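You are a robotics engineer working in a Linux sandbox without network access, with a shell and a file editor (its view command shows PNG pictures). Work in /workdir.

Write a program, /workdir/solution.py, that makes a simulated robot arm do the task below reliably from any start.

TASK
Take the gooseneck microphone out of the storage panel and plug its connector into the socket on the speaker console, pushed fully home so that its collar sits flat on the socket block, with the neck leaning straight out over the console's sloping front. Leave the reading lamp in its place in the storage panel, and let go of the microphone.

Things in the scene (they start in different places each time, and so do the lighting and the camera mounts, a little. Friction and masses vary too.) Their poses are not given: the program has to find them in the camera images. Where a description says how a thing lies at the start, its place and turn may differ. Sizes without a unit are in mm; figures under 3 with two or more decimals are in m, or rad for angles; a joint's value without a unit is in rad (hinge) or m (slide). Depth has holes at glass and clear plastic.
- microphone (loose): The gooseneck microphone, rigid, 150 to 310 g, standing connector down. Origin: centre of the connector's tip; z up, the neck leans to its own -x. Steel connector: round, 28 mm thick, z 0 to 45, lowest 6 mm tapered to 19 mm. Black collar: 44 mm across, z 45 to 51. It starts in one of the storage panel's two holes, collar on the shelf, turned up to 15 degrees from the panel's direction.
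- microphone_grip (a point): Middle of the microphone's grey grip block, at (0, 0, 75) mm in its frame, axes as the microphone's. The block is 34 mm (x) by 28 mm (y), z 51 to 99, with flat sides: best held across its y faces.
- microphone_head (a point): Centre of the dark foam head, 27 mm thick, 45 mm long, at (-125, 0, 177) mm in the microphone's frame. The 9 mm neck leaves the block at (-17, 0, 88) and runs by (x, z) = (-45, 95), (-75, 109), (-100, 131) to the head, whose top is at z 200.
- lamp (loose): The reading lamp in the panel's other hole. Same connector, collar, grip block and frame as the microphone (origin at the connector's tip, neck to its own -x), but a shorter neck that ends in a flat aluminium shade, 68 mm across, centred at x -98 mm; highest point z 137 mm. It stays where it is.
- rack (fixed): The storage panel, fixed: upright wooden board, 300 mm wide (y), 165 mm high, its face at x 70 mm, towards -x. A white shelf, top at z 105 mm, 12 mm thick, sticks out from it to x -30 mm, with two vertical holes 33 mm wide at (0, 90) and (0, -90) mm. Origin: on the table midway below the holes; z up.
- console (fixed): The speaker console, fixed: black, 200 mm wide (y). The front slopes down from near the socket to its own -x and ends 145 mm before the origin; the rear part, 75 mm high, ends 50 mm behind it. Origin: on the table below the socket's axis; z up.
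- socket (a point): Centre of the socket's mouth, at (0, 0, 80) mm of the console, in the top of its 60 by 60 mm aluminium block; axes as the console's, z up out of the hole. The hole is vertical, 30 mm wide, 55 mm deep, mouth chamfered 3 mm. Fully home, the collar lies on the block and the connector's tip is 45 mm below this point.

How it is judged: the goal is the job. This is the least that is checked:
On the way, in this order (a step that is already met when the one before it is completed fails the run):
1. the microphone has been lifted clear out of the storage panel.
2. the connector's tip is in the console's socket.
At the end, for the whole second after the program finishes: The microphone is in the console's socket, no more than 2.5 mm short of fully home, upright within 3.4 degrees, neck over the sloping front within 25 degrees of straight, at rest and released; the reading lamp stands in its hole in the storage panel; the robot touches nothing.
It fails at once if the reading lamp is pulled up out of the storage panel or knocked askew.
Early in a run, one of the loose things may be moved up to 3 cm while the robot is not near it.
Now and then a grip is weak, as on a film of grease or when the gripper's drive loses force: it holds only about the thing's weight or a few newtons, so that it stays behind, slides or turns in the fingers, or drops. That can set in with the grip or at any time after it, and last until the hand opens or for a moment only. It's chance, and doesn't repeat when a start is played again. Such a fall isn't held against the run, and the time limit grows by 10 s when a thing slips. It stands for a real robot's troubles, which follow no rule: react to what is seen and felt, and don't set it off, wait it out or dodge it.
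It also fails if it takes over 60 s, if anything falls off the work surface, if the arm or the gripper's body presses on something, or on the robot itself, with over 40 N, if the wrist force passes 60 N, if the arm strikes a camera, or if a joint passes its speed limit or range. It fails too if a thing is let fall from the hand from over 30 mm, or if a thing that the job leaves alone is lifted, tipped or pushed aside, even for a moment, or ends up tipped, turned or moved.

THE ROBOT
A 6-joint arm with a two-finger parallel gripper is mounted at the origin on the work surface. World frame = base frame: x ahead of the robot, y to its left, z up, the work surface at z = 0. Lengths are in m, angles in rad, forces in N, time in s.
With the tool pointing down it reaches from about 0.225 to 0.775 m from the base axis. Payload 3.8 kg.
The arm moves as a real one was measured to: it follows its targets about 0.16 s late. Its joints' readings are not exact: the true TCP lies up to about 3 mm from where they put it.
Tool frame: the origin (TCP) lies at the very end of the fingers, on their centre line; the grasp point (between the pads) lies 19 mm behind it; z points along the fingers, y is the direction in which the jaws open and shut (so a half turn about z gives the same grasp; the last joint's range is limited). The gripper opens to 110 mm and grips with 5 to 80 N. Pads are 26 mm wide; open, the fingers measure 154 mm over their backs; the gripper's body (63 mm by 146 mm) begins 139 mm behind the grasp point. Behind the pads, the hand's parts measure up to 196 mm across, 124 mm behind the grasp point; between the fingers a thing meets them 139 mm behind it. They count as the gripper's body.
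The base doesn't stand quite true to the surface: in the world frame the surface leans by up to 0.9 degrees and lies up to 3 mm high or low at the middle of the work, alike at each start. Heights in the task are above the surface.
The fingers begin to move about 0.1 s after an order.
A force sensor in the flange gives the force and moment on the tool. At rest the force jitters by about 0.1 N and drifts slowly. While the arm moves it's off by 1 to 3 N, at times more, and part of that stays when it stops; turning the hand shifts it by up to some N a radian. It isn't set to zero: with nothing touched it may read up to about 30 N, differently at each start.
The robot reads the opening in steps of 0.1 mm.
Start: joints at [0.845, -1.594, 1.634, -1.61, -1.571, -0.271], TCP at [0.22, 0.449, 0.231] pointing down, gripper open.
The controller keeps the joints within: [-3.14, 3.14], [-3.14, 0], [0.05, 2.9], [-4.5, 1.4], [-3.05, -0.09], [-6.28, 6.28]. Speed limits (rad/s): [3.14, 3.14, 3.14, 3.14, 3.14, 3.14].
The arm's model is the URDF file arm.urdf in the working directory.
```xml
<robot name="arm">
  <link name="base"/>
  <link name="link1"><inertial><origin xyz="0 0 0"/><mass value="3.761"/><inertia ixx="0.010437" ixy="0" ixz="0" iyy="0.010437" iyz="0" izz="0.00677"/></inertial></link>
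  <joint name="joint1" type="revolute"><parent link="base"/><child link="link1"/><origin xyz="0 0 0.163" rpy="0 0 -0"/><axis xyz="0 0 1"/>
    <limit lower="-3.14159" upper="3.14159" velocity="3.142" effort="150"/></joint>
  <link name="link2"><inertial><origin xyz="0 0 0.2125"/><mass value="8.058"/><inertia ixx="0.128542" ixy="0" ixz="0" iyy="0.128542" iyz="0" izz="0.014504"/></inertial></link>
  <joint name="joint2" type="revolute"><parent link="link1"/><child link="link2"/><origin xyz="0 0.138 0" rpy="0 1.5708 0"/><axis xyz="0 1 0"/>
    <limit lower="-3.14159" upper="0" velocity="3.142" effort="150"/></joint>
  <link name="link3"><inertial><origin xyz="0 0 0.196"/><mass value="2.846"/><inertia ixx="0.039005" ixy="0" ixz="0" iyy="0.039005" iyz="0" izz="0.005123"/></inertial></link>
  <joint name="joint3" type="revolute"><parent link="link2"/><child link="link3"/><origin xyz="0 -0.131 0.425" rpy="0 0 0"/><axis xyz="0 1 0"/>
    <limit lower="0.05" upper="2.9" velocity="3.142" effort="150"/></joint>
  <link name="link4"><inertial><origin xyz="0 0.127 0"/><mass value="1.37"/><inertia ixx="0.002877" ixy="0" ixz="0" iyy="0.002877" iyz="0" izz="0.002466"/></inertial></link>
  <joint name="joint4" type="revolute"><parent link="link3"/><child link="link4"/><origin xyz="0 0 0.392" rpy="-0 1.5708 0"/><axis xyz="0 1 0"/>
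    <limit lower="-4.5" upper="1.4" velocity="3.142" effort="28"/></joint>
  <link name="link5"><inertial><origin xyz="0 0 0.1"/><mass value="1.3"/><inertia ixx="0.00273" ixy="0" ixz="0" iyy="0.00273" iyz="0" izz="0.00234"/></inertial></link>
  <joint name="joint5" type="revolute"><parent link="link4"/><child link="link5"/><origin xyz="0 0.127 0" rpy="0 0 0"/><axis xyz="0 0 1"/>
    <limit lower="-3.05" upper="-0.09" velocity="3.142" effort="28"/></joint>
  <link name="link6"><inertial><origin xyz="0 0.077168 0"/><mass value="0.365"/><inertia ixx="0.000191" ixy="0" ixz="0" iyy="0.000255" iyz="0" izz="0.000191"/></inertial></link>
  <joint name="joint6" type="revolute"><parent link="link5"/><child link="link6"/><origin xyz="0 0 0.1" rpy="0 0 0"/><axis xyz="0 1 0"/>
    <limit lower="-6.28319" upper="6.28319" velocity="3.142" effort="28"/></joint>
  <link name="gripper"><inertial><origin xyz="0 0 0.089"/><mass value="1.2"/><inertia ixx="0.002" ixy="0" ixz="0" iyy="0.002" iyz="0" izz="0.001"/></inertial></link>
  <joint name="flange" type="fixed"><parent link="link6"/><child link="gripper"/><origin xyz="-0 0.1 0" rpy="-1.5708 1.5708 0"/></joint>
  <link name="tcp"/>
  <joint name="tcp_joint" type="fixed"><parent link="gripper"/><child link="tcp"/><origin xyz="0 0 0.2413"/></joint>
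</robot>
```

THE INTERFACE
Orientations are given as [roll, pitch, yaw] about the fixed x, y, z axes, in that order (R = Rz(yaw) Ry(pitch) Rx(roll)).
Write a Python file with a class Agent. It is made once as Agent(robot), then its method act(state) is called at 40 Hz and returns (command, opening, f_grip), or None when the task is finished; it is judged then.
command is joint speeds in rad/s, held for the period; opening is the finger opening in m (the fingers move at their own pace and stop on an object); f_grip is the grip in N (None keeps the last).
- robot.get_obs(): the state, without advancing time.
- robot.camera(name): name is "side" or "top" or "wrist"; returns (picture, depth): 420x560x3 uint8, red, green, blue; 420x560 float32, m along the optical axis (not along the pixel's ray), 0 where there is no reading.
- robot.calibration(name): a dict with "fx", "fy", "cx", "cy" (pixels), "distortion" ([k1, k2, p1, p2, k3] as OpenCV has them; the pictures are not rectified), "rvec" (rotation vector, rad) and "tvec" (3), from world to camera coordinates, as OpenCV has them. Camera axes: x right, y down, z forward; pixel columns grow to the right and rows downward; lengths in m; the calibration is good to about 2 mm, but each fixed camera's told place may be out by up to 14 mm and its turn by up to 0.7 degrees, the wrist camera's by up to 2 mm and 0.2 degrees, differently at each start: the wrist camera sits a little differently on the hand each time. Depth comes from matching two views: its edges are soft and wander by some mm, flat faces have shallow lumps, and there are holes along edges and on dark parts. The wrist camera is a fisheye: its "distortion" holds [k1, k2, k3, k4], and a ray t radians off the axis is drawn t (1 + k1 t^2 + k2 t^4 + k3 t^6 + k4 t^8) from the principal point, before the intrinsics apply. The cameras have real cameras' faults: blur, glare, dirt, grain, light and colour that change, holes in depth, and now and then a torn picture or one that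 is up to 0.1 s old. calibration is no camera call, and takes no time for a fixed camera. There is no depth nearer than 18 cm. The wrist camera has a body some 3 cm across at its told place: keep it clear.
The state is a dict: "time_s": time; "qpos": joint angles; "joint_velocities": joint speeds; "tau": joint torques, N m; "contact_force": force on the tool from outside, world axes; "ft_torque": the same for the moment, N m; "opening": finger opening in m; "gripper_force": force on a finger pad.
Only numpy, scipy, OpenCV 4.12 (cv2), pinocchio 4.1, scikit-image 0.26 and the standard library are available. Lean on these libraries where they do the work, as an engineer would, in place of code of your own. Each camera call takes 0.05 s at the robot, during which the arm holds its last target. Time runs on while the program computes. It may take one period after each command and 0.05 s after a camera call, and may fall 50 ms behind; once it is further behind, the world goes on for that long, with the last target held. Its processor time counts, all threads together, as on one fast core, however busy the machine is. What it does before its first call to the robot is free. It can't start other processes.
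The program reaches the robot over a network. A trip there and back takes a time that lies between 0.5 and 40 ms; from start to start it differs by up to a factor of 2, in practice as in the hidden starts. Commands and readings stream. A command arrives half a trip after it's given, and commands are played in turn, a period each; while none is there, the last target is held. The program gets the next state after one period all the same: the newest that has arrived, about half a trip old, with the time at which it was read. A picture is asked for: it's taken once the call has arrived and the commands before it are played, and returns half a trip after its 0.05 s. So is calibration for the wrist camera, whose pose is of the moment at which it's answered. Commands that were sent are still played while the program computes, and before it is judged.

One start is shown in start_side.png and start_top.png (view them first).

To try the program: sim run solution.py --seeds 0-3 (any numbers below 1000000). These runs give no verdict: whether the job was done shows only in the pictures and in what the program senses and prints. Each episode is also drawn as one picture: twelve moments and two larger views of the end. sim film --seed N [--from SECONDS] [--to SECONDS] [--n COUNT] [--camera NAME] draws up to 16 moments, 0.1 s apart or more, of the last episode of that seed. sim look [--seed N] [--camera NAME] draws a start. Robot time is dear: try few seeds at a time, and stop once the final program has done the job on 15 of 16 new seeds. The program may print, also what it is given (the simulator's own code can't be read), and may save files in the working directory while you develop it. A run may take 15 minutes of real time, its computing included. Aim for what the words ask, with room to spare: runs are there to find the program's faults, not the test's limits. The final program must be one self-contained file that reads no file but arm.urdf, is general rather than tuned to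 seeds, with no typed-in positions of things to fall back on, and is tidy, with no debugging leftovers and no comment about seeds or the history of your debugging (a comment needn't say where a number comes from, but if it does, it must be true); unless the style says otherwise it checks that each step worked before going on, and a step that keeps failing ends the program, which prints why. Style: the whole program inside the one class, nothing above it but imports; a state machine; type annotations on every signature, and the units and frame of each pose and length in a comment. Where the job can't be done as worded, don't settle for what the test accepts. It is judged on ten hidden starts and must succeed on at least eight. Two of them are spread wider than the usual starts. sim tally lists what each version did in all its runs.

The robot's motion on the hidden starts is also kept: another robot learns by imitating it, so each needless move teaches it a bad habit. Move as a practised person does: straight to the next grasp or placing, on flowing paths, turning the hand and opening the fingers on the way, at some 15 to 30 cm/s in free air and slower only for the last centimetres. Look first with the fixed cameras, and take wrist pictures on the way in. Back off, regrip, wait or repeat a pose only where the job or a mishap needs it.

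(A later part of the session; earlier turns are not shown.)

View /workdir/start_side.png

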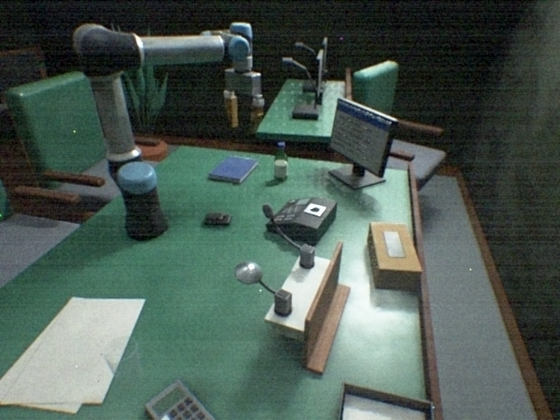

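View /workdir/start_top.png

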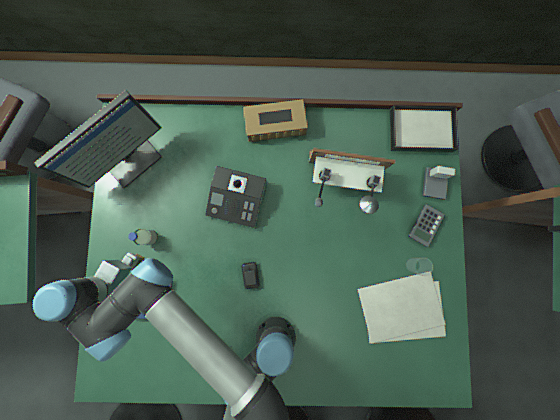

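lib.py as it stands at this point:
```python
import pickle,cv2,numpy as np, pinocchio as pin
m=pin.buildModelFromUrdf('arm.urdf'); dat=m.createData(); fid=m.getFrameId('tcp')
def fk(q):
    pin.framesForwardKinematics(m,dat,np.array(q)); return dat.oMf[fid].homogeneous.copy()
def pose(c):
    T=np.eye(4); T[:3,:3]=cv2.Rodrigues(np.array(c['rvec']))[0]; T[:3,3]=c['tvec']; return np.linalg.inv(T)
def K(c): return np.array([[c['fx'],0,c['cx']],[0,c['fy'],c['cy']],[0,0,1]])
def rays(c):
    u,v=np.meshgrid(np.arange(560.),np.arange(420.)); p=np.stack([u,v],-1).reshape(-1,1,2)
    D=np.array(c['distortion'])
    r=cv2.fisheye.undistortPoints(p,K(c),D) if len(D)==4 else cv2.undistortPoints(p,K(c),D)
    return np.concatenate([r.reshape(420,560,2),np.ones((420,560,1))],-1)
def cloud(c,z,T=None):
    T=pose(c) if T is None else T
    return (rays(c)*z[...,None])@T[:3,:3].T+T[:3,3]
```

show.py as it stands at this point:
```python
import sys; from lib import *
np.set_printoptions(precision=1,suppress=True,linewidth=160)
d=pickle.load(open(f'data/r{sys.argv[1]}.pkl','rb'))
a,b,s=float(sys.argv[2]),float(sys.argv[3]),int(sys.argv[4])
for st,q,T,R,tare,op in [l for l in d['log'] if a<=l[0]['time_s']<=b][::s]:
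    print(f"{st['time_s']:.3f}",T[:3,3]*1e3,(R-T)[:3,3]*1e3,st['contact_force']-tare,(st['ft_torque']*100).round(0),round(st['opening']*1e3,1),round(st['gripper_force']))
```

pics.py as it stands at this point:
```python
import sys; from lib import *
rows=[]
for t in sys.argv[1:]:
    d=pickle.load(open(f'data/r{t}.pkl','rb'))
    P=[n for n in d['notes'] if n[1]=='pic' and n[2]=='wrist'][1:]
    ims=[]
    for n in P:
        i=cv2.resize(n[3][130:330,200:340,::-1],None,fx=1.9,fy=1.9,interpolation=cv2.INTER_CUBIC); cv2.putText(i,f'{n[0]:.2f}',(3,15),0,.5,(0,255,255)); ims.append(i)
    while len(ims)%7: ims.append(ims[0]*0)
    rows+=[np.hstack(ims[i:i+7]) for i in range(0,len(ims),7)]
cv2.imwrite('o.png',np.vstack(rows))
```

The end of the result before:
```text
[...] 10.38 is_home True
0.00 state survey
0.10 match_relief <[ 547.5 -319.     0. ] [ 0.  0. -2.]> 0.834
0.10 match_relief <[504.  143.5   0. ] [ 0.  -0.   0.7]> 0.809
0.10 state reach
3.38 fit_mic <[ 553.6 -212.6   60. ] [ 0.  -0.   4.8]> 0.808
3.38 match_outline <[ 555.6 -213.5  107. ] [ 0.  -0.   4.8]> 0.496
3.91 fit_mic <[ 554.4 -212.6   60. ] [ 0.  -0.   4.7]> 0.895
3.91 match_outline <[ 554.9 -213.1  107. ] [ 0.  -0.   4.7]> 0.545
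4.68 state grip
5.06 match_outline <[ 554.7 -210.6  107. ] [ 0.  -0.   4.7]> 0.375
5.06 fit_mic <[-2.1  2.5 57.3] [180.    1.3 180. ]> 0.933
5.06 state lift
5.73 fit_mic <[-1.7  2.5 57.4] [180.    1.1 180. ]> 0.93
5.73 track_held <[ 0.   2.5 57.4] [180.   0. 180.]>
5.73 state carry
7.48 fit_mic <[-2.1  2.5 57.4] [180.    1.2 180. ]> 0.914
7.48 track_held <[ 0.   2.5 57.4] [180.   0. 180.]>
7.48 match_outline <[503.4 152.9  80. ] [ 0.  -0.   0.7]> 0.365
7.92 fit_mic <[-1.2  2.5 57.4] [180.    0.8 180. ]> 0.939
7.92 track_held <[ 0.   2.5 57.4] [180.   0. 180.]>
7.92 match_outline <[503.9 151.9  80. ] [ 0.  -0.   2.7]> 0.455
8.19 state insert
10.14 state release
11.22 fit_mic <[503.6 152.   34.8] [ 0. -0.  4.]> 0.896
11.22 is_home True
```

```bash
cd /workdir; cat > drop.py <<'E'
def DROP(s,c):
    if s.t_drop is None and s.cur=='carry':
        if not hasattr(s,'d0'): s.d0=s.apart(s.tcp(),s.socket); s.fr=np.random.default_rng().uniform(.25,.6)
        if s.apart(s.tcp(),s.socket)<s.fr*s.d0: s.t_drop=s.clock; s.note('DROP')
    if s.t_drop is not None and s.clock-s.t_drop<.15: return c[0],.031,c[2]
    return c
E
cat solution.py devtail.py drop.py > devdrop.py; sim run devdrop.py --seeds 12-13; for f in $(ls -t data/*.txt | head -2); do echo $f; sed -n '/DROP/,$p' $f; done
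```

```text
seed 12: ran (22.87 s, 0.83 s of it while the program computed)
  peaks (forces smoothed over 0.04 s; joint_speed as a share of its limit): {'wrist_N': 8.37, 'joint_speed': 0.5}
  printed:
    6.6 s: the microphone slipped out of the fingers
    19.4 s: the microphone does not sit straight and fully home
    21.2 s: the fallen microphone lies where the hand cannot take it
    Giving up: the fallen microphone lies where the hand cannot take it
    tag 412220319
    survey@0.0 reach@0.1 grip@4.2 lift@4.5 carry@5.2 WEAK1@6.3 search@6.6 WEAK0@6.6 reach@8.2 grip@11.5 lift@11.9 carry@12.8 insert@16.4 release@18.4 search@19.4
seed 13: ran (17.19 s, 1.06 s of it while the program computed)
  peaks (forces smoothed over 0.04 s; joint_speed as a share of its limit): {'wrist_N': 30.9, 'joint_speed': 0.59}
  printed:
    6.8 s: the microphone slipped out of the fingers
    13.3 s: the hand met something
    15.7 s: the fallen microphone lies where the hand cannot take it
    Giving up: the fallen microphone lies where the hand cannot take it
    tag 412138972
    survey@0.0 reach@0.1 grip@4.2 lift@4.6 carry@5.3 WEAK1@6.6 search@6.8 WEAK0@6.8 reach@9.9 back_off@13.3 search@13.7
seed 12 drawn, picture: /workdir/pics/film_27_12.png
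seed 13 drawn, picture: /workdir/pics/film_27_13.png
2 run
data/r412220319.txt
6.22 DROP
6.34 WEAK True 3.5
6.62 state search
6.62 WEAK False 0
8.22 fit_mic <[579.  316.8  61.5] [  0.    0.  -26.4]> 0.749
8.22 is_home False
8.22 find_anywhere <[596.9 305.  102.5] [  97.8  -12.6 -153.4]>
8.22 plan_grasp <[ 0. -3. 66.] [-180.  -58.  -90.]> 0.524
8.22 state reach
9.45 fit_mic <[595.1 303.7 103.7] [  98.6   -6.6 -154.3]> 0.88
11.05 fit_mic <[596.3 303.7 104.1] [  99.6   -8.8 -153.8]> 0.973
11.53 state grip
11.88 fit_mic <[-58.1   1.   31.6] [-121.9    0.   -90. ]> 0.958
11.88 state lift
12.82 fit_mic <[-58.3   1.   32.1] [-122.1    0.   -90. ]> 0.965
12.82 track_held <[-58.1   1.   31.6] [-121.9    0.   -90. ]>
12.82 state carry
14.88 fit_mic <[-58.4   1.   31.9] [-122.    0.  -90.]> 0.963
14.88 track_held <[-58.1   1.   31.6] [-121.9    0.   -90. ]>
14.88 match_outline <[544.9 285.4  80. ] [  0.   0. -12.]> 0.475
15.93 fit_mic <[-58.4   1.   31.9] [-122.    0.  -90.]> 0.966
15.93 track_held <[-58.1   1.   31.6] [-121.9    0.   -90. ]>
15.93 match_outline <[542.9 287.8  80. ] [  0.   0. -12.]> 0.475
16.45 state insert
18.40 state release
19.45 fit_mic <[542.4 285.7  34.6] [ 0.  -0.  17.9]> 0.942
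19.45 is_home False
19.45 state search
21.20 fit_mic <[542.  284.4  35.6] [ 0.  -0.  20.1]> 0.873
21.20 is_home False
21.20 find_anywhere <[468.3 250.5 114.4] [-79.1 -78.9 -75.4]>
data/r412138972.txt
6.43 DROP
6.56 WEAK True 3.19
6.73 fit_mic <[-7.6 -0.  79.1] [180.  12. 180.]> 0.691
6.73 track_held <[-6.1 -0.  80.4] [180.   10.8 180. ]>
6.73 match_outline <[522.4 233.8  80. ] [  0.    0.  -14.7]> 0.402
6.84 state search
6.84 WEAK False 0
8.44 fit_mic <[522.4 233.8  35. ] [  0.    0.  -14.7]> 0
8.44 is_home False
8.44 find_anywhere None
9.93 fit_mic <[522.4 233.8  35. ] [  0.    0.  -14.7]> 0
9.93 is_home False
9.93 find_anywhere <[401.4 408.4  19.8] [  86.9   53.4 -147.3]>
9.93 plan_grasp <[ 0. -3. 66.] [-180.  -66.  -90.]> 1.05
9.93 state reach
13.03 fit_mic <[397.6 407.9  21.3] [  88.8   57.4 -150.2]> 0.875
13.32 state back_off
13.68 state search
15.65 fit_mic <[522.4 233.8  35. ] [  0.    0.  -14.7]> 0
15.65 is_home False
15.65 find_anywhere <[397.4 409.2  20.2] [  88.7   56.8 -149. ]>
```

View /workdir/pics/film_27_12.png

View /workdir/pics/film_27_13.png

```bash
cd /workdir; cat > pics2.py <<'E'
import sys; from lib import *
ims=[]
for t in sys.argv[1:]:
    t,t0=t.split(':')
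    d=pickle.load(open(f'data/r{t}.pkl','rb'))
    for n in [n for n in d['notes'] if n[1]=='pic' and n[2]=='wrist' and n[0]>float(t0)]:
        i=n[3][50:350,95:465,::-1].copy(); cv2.putText(i,f'{n[0]:.2f}',(3,15),0,.5,(0,255,255)); ims.append(i)
while len(ims)%5: ims.append(ims[0]*0)
cv2.imwrite('o.png',np.vstack([np.hstack(ims[i:i+5]) for i in range(0,len(ims),5)]))
E
python3 pics2.py 412220319:7 412138972:6; python3 show.py 412138972 12.6 13.7 2
```

View /workdir/o.png

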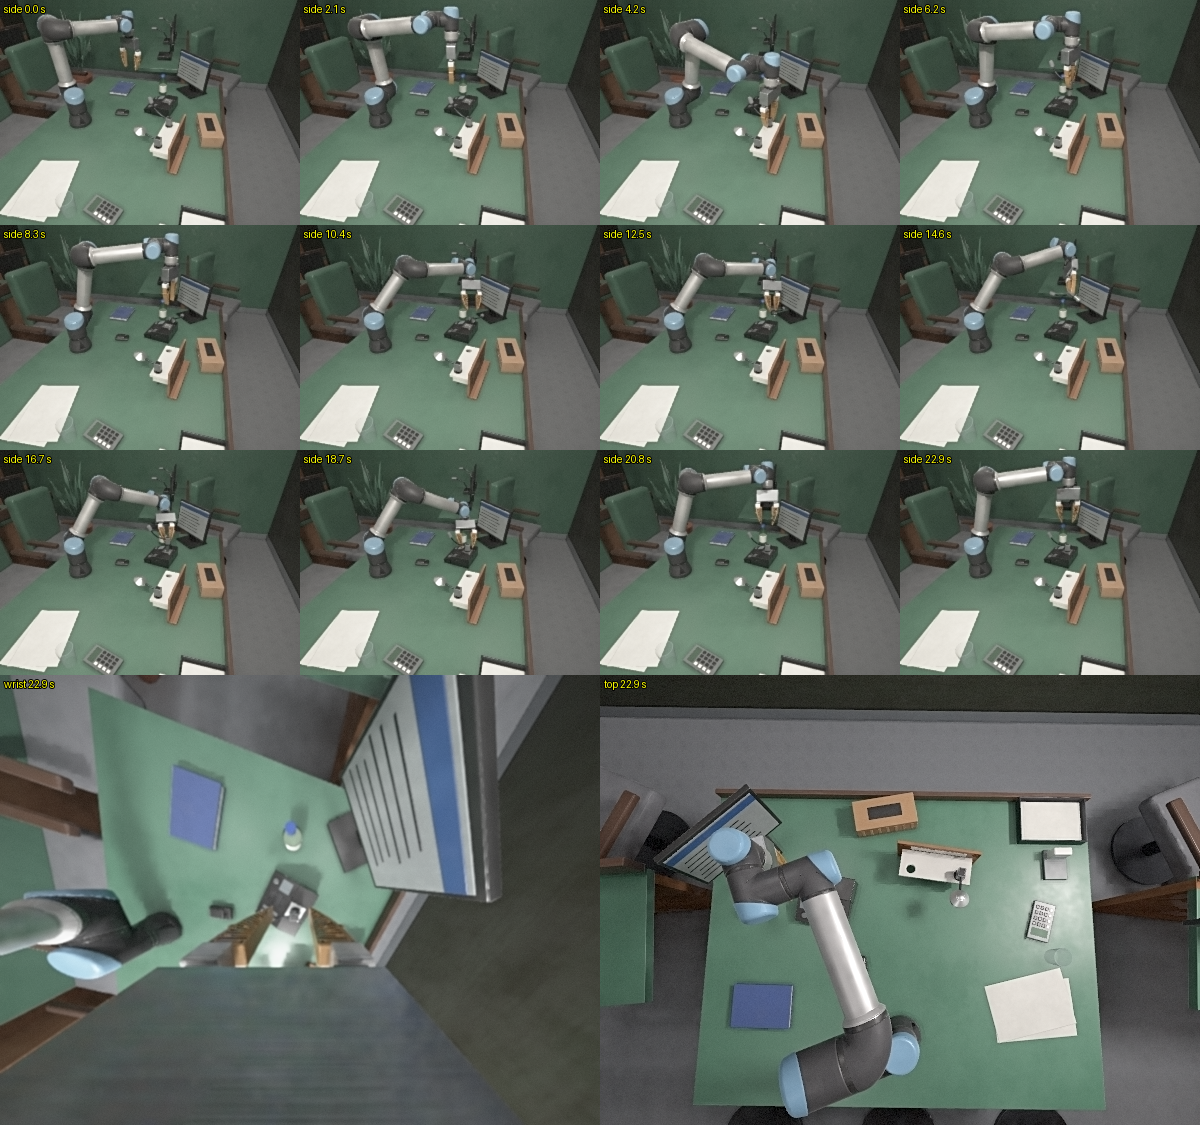

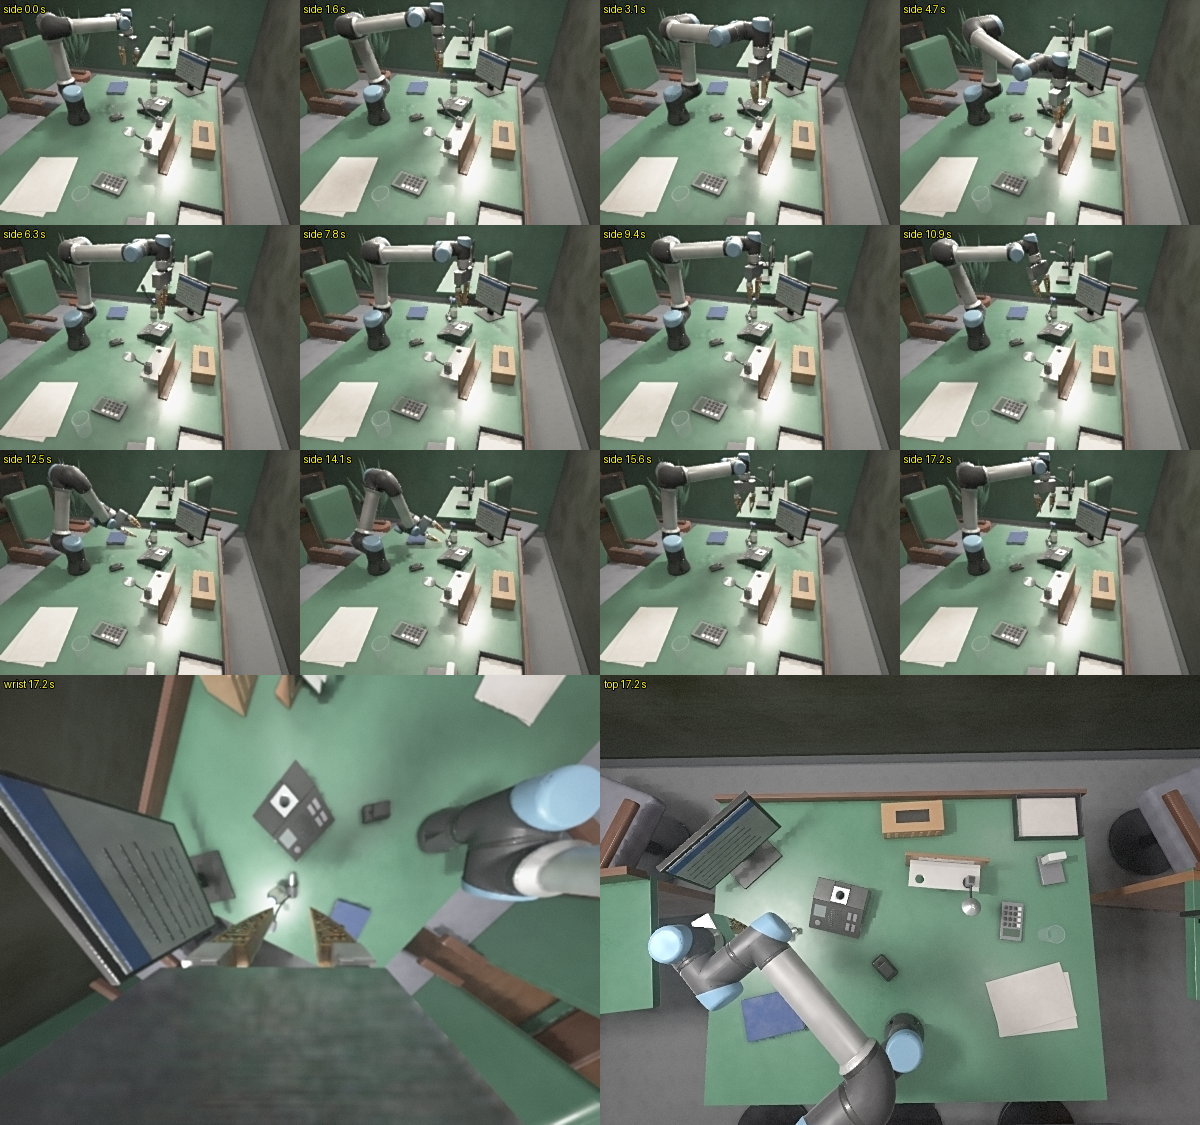

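```text
12.600 [299.7 455.8  83.2] [  7.7   0.7 -22.1] [-0.4  0.2 -1. ] [-44. 227.  10.] 72.0 0
12.650 [301.3 456.   76.2] [ 10.3   1.  -19.3] [ 0.3 -0.3  0. ] [-46. 228.  11.] 72.0 0
12.700 [303.7 456.3  69.9] [ 12.6   1.3 -16.6] [-0.4  0.1 -0.6] [-46. 227.   9.] 72.0 0
12.750 [306.8 456.6  64.4] [ 14.5   1.6 -14.5] [-1.1  0.4 -0.6] [-47. 225.   5.] 72.0 0
12.800 [310.5 457.1  59.8] [ 15.7   1.8 -13.2] [-0.2  0.2  0.2] [-48. 223.   7.] 72.0 0
12.850 [314.8 457.6  55.6] [ 16.4   1.9 -12.4] [0.1 0.4 0.7] [-49. 220.   9.] 72.0 0
12.900 [319.3 458.2  51.9] [ 16.7   1.9 -12. ] [-0.5 -0.3  0. ] [-45. 218.   6.] 72.0 0
12.950 [324.1 458.7  48.3] [ 16.7   2.  -11.7] [-0.2  0.7  0.6] [-45. 216.   8.] 72.0 0
13.050 [333.4 459.9  41.6] [11.7  1.5 -7.9] [ 0.8 -1.2  0. ] [-44. 215.   8.] 72.0 0
13.100 [336.9 460.2  39.1] [11.8  2.  -8. ] [ 0.  -1.6  0.2] [-44. 215.   4.] 72.0 0
13.150 [340.3 460.7  37. ] [11.4  2.8 -7.9] [-0.5 -1.  -0.3] [-47. 210.   1.] 72.0 0
13.200 [343.8 461.2  34.8] [ 9.8  3.3 -7.2] [-0.2 -1.2  0.9] [-48. 206.  -2.] 72.0 0
13.250 [347.2 462.1  32.8] [ 7.7  3.1 -5.9] [ 0.3 -0.6  0.9] [-45. 210.   2.] 72.0 0
13.300 [350.2 463.   31. ] [ 5.2  2.3 -4.6] [-5.1 -1.7 12.6] [-56. -31. -44.] 72.0 7
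13.350 [352.7 463.9  30.9] [-1.3 -0.5  0.2] [-10.6  -5.   27.1] [ -82. -317. -112.] 71.9 15
13.400 [353.9 464.5  31.2] [-3.  -1.3  1.3] [-10.3  -5.6  28.9] [-105. -379. -146.] 71.8 16
13.450 [353.5 464.3  31.6] [-3.6 -1.6  3.5] [ 5.8  0.7 12.3] [  12. -258.   14.] 71.9 7
13.500 [352.5 464.   32. ] [-3.8 -1.8  5.8] [2.1 1.1 3.4] [-6. 58. 27.] 71.9 2
13.550 [351.3 463.4  32.8] [-3.6 -1.7  7.5] [ 0.  -0.4 -2. ] [-36. 234.   4.] 72.0 0
13.600 [350.2 462.9  34.6] [-3.1 -1.4  7.1] [-0.1 -0.4 -2.6] [-34. 226.   4.] 72.0 0
13.650 [349.3 462.4  36.8] [-2.2 -1.   5.1] [ 0.3  0.2 -1.6] [-35. 220.   5.] 72.0 0
13.700 [348.4 462.   38.8] [-1.4 -0.6  3.1] [0. 0. 0.] [-34. 219.   5.] 72.0 0
```

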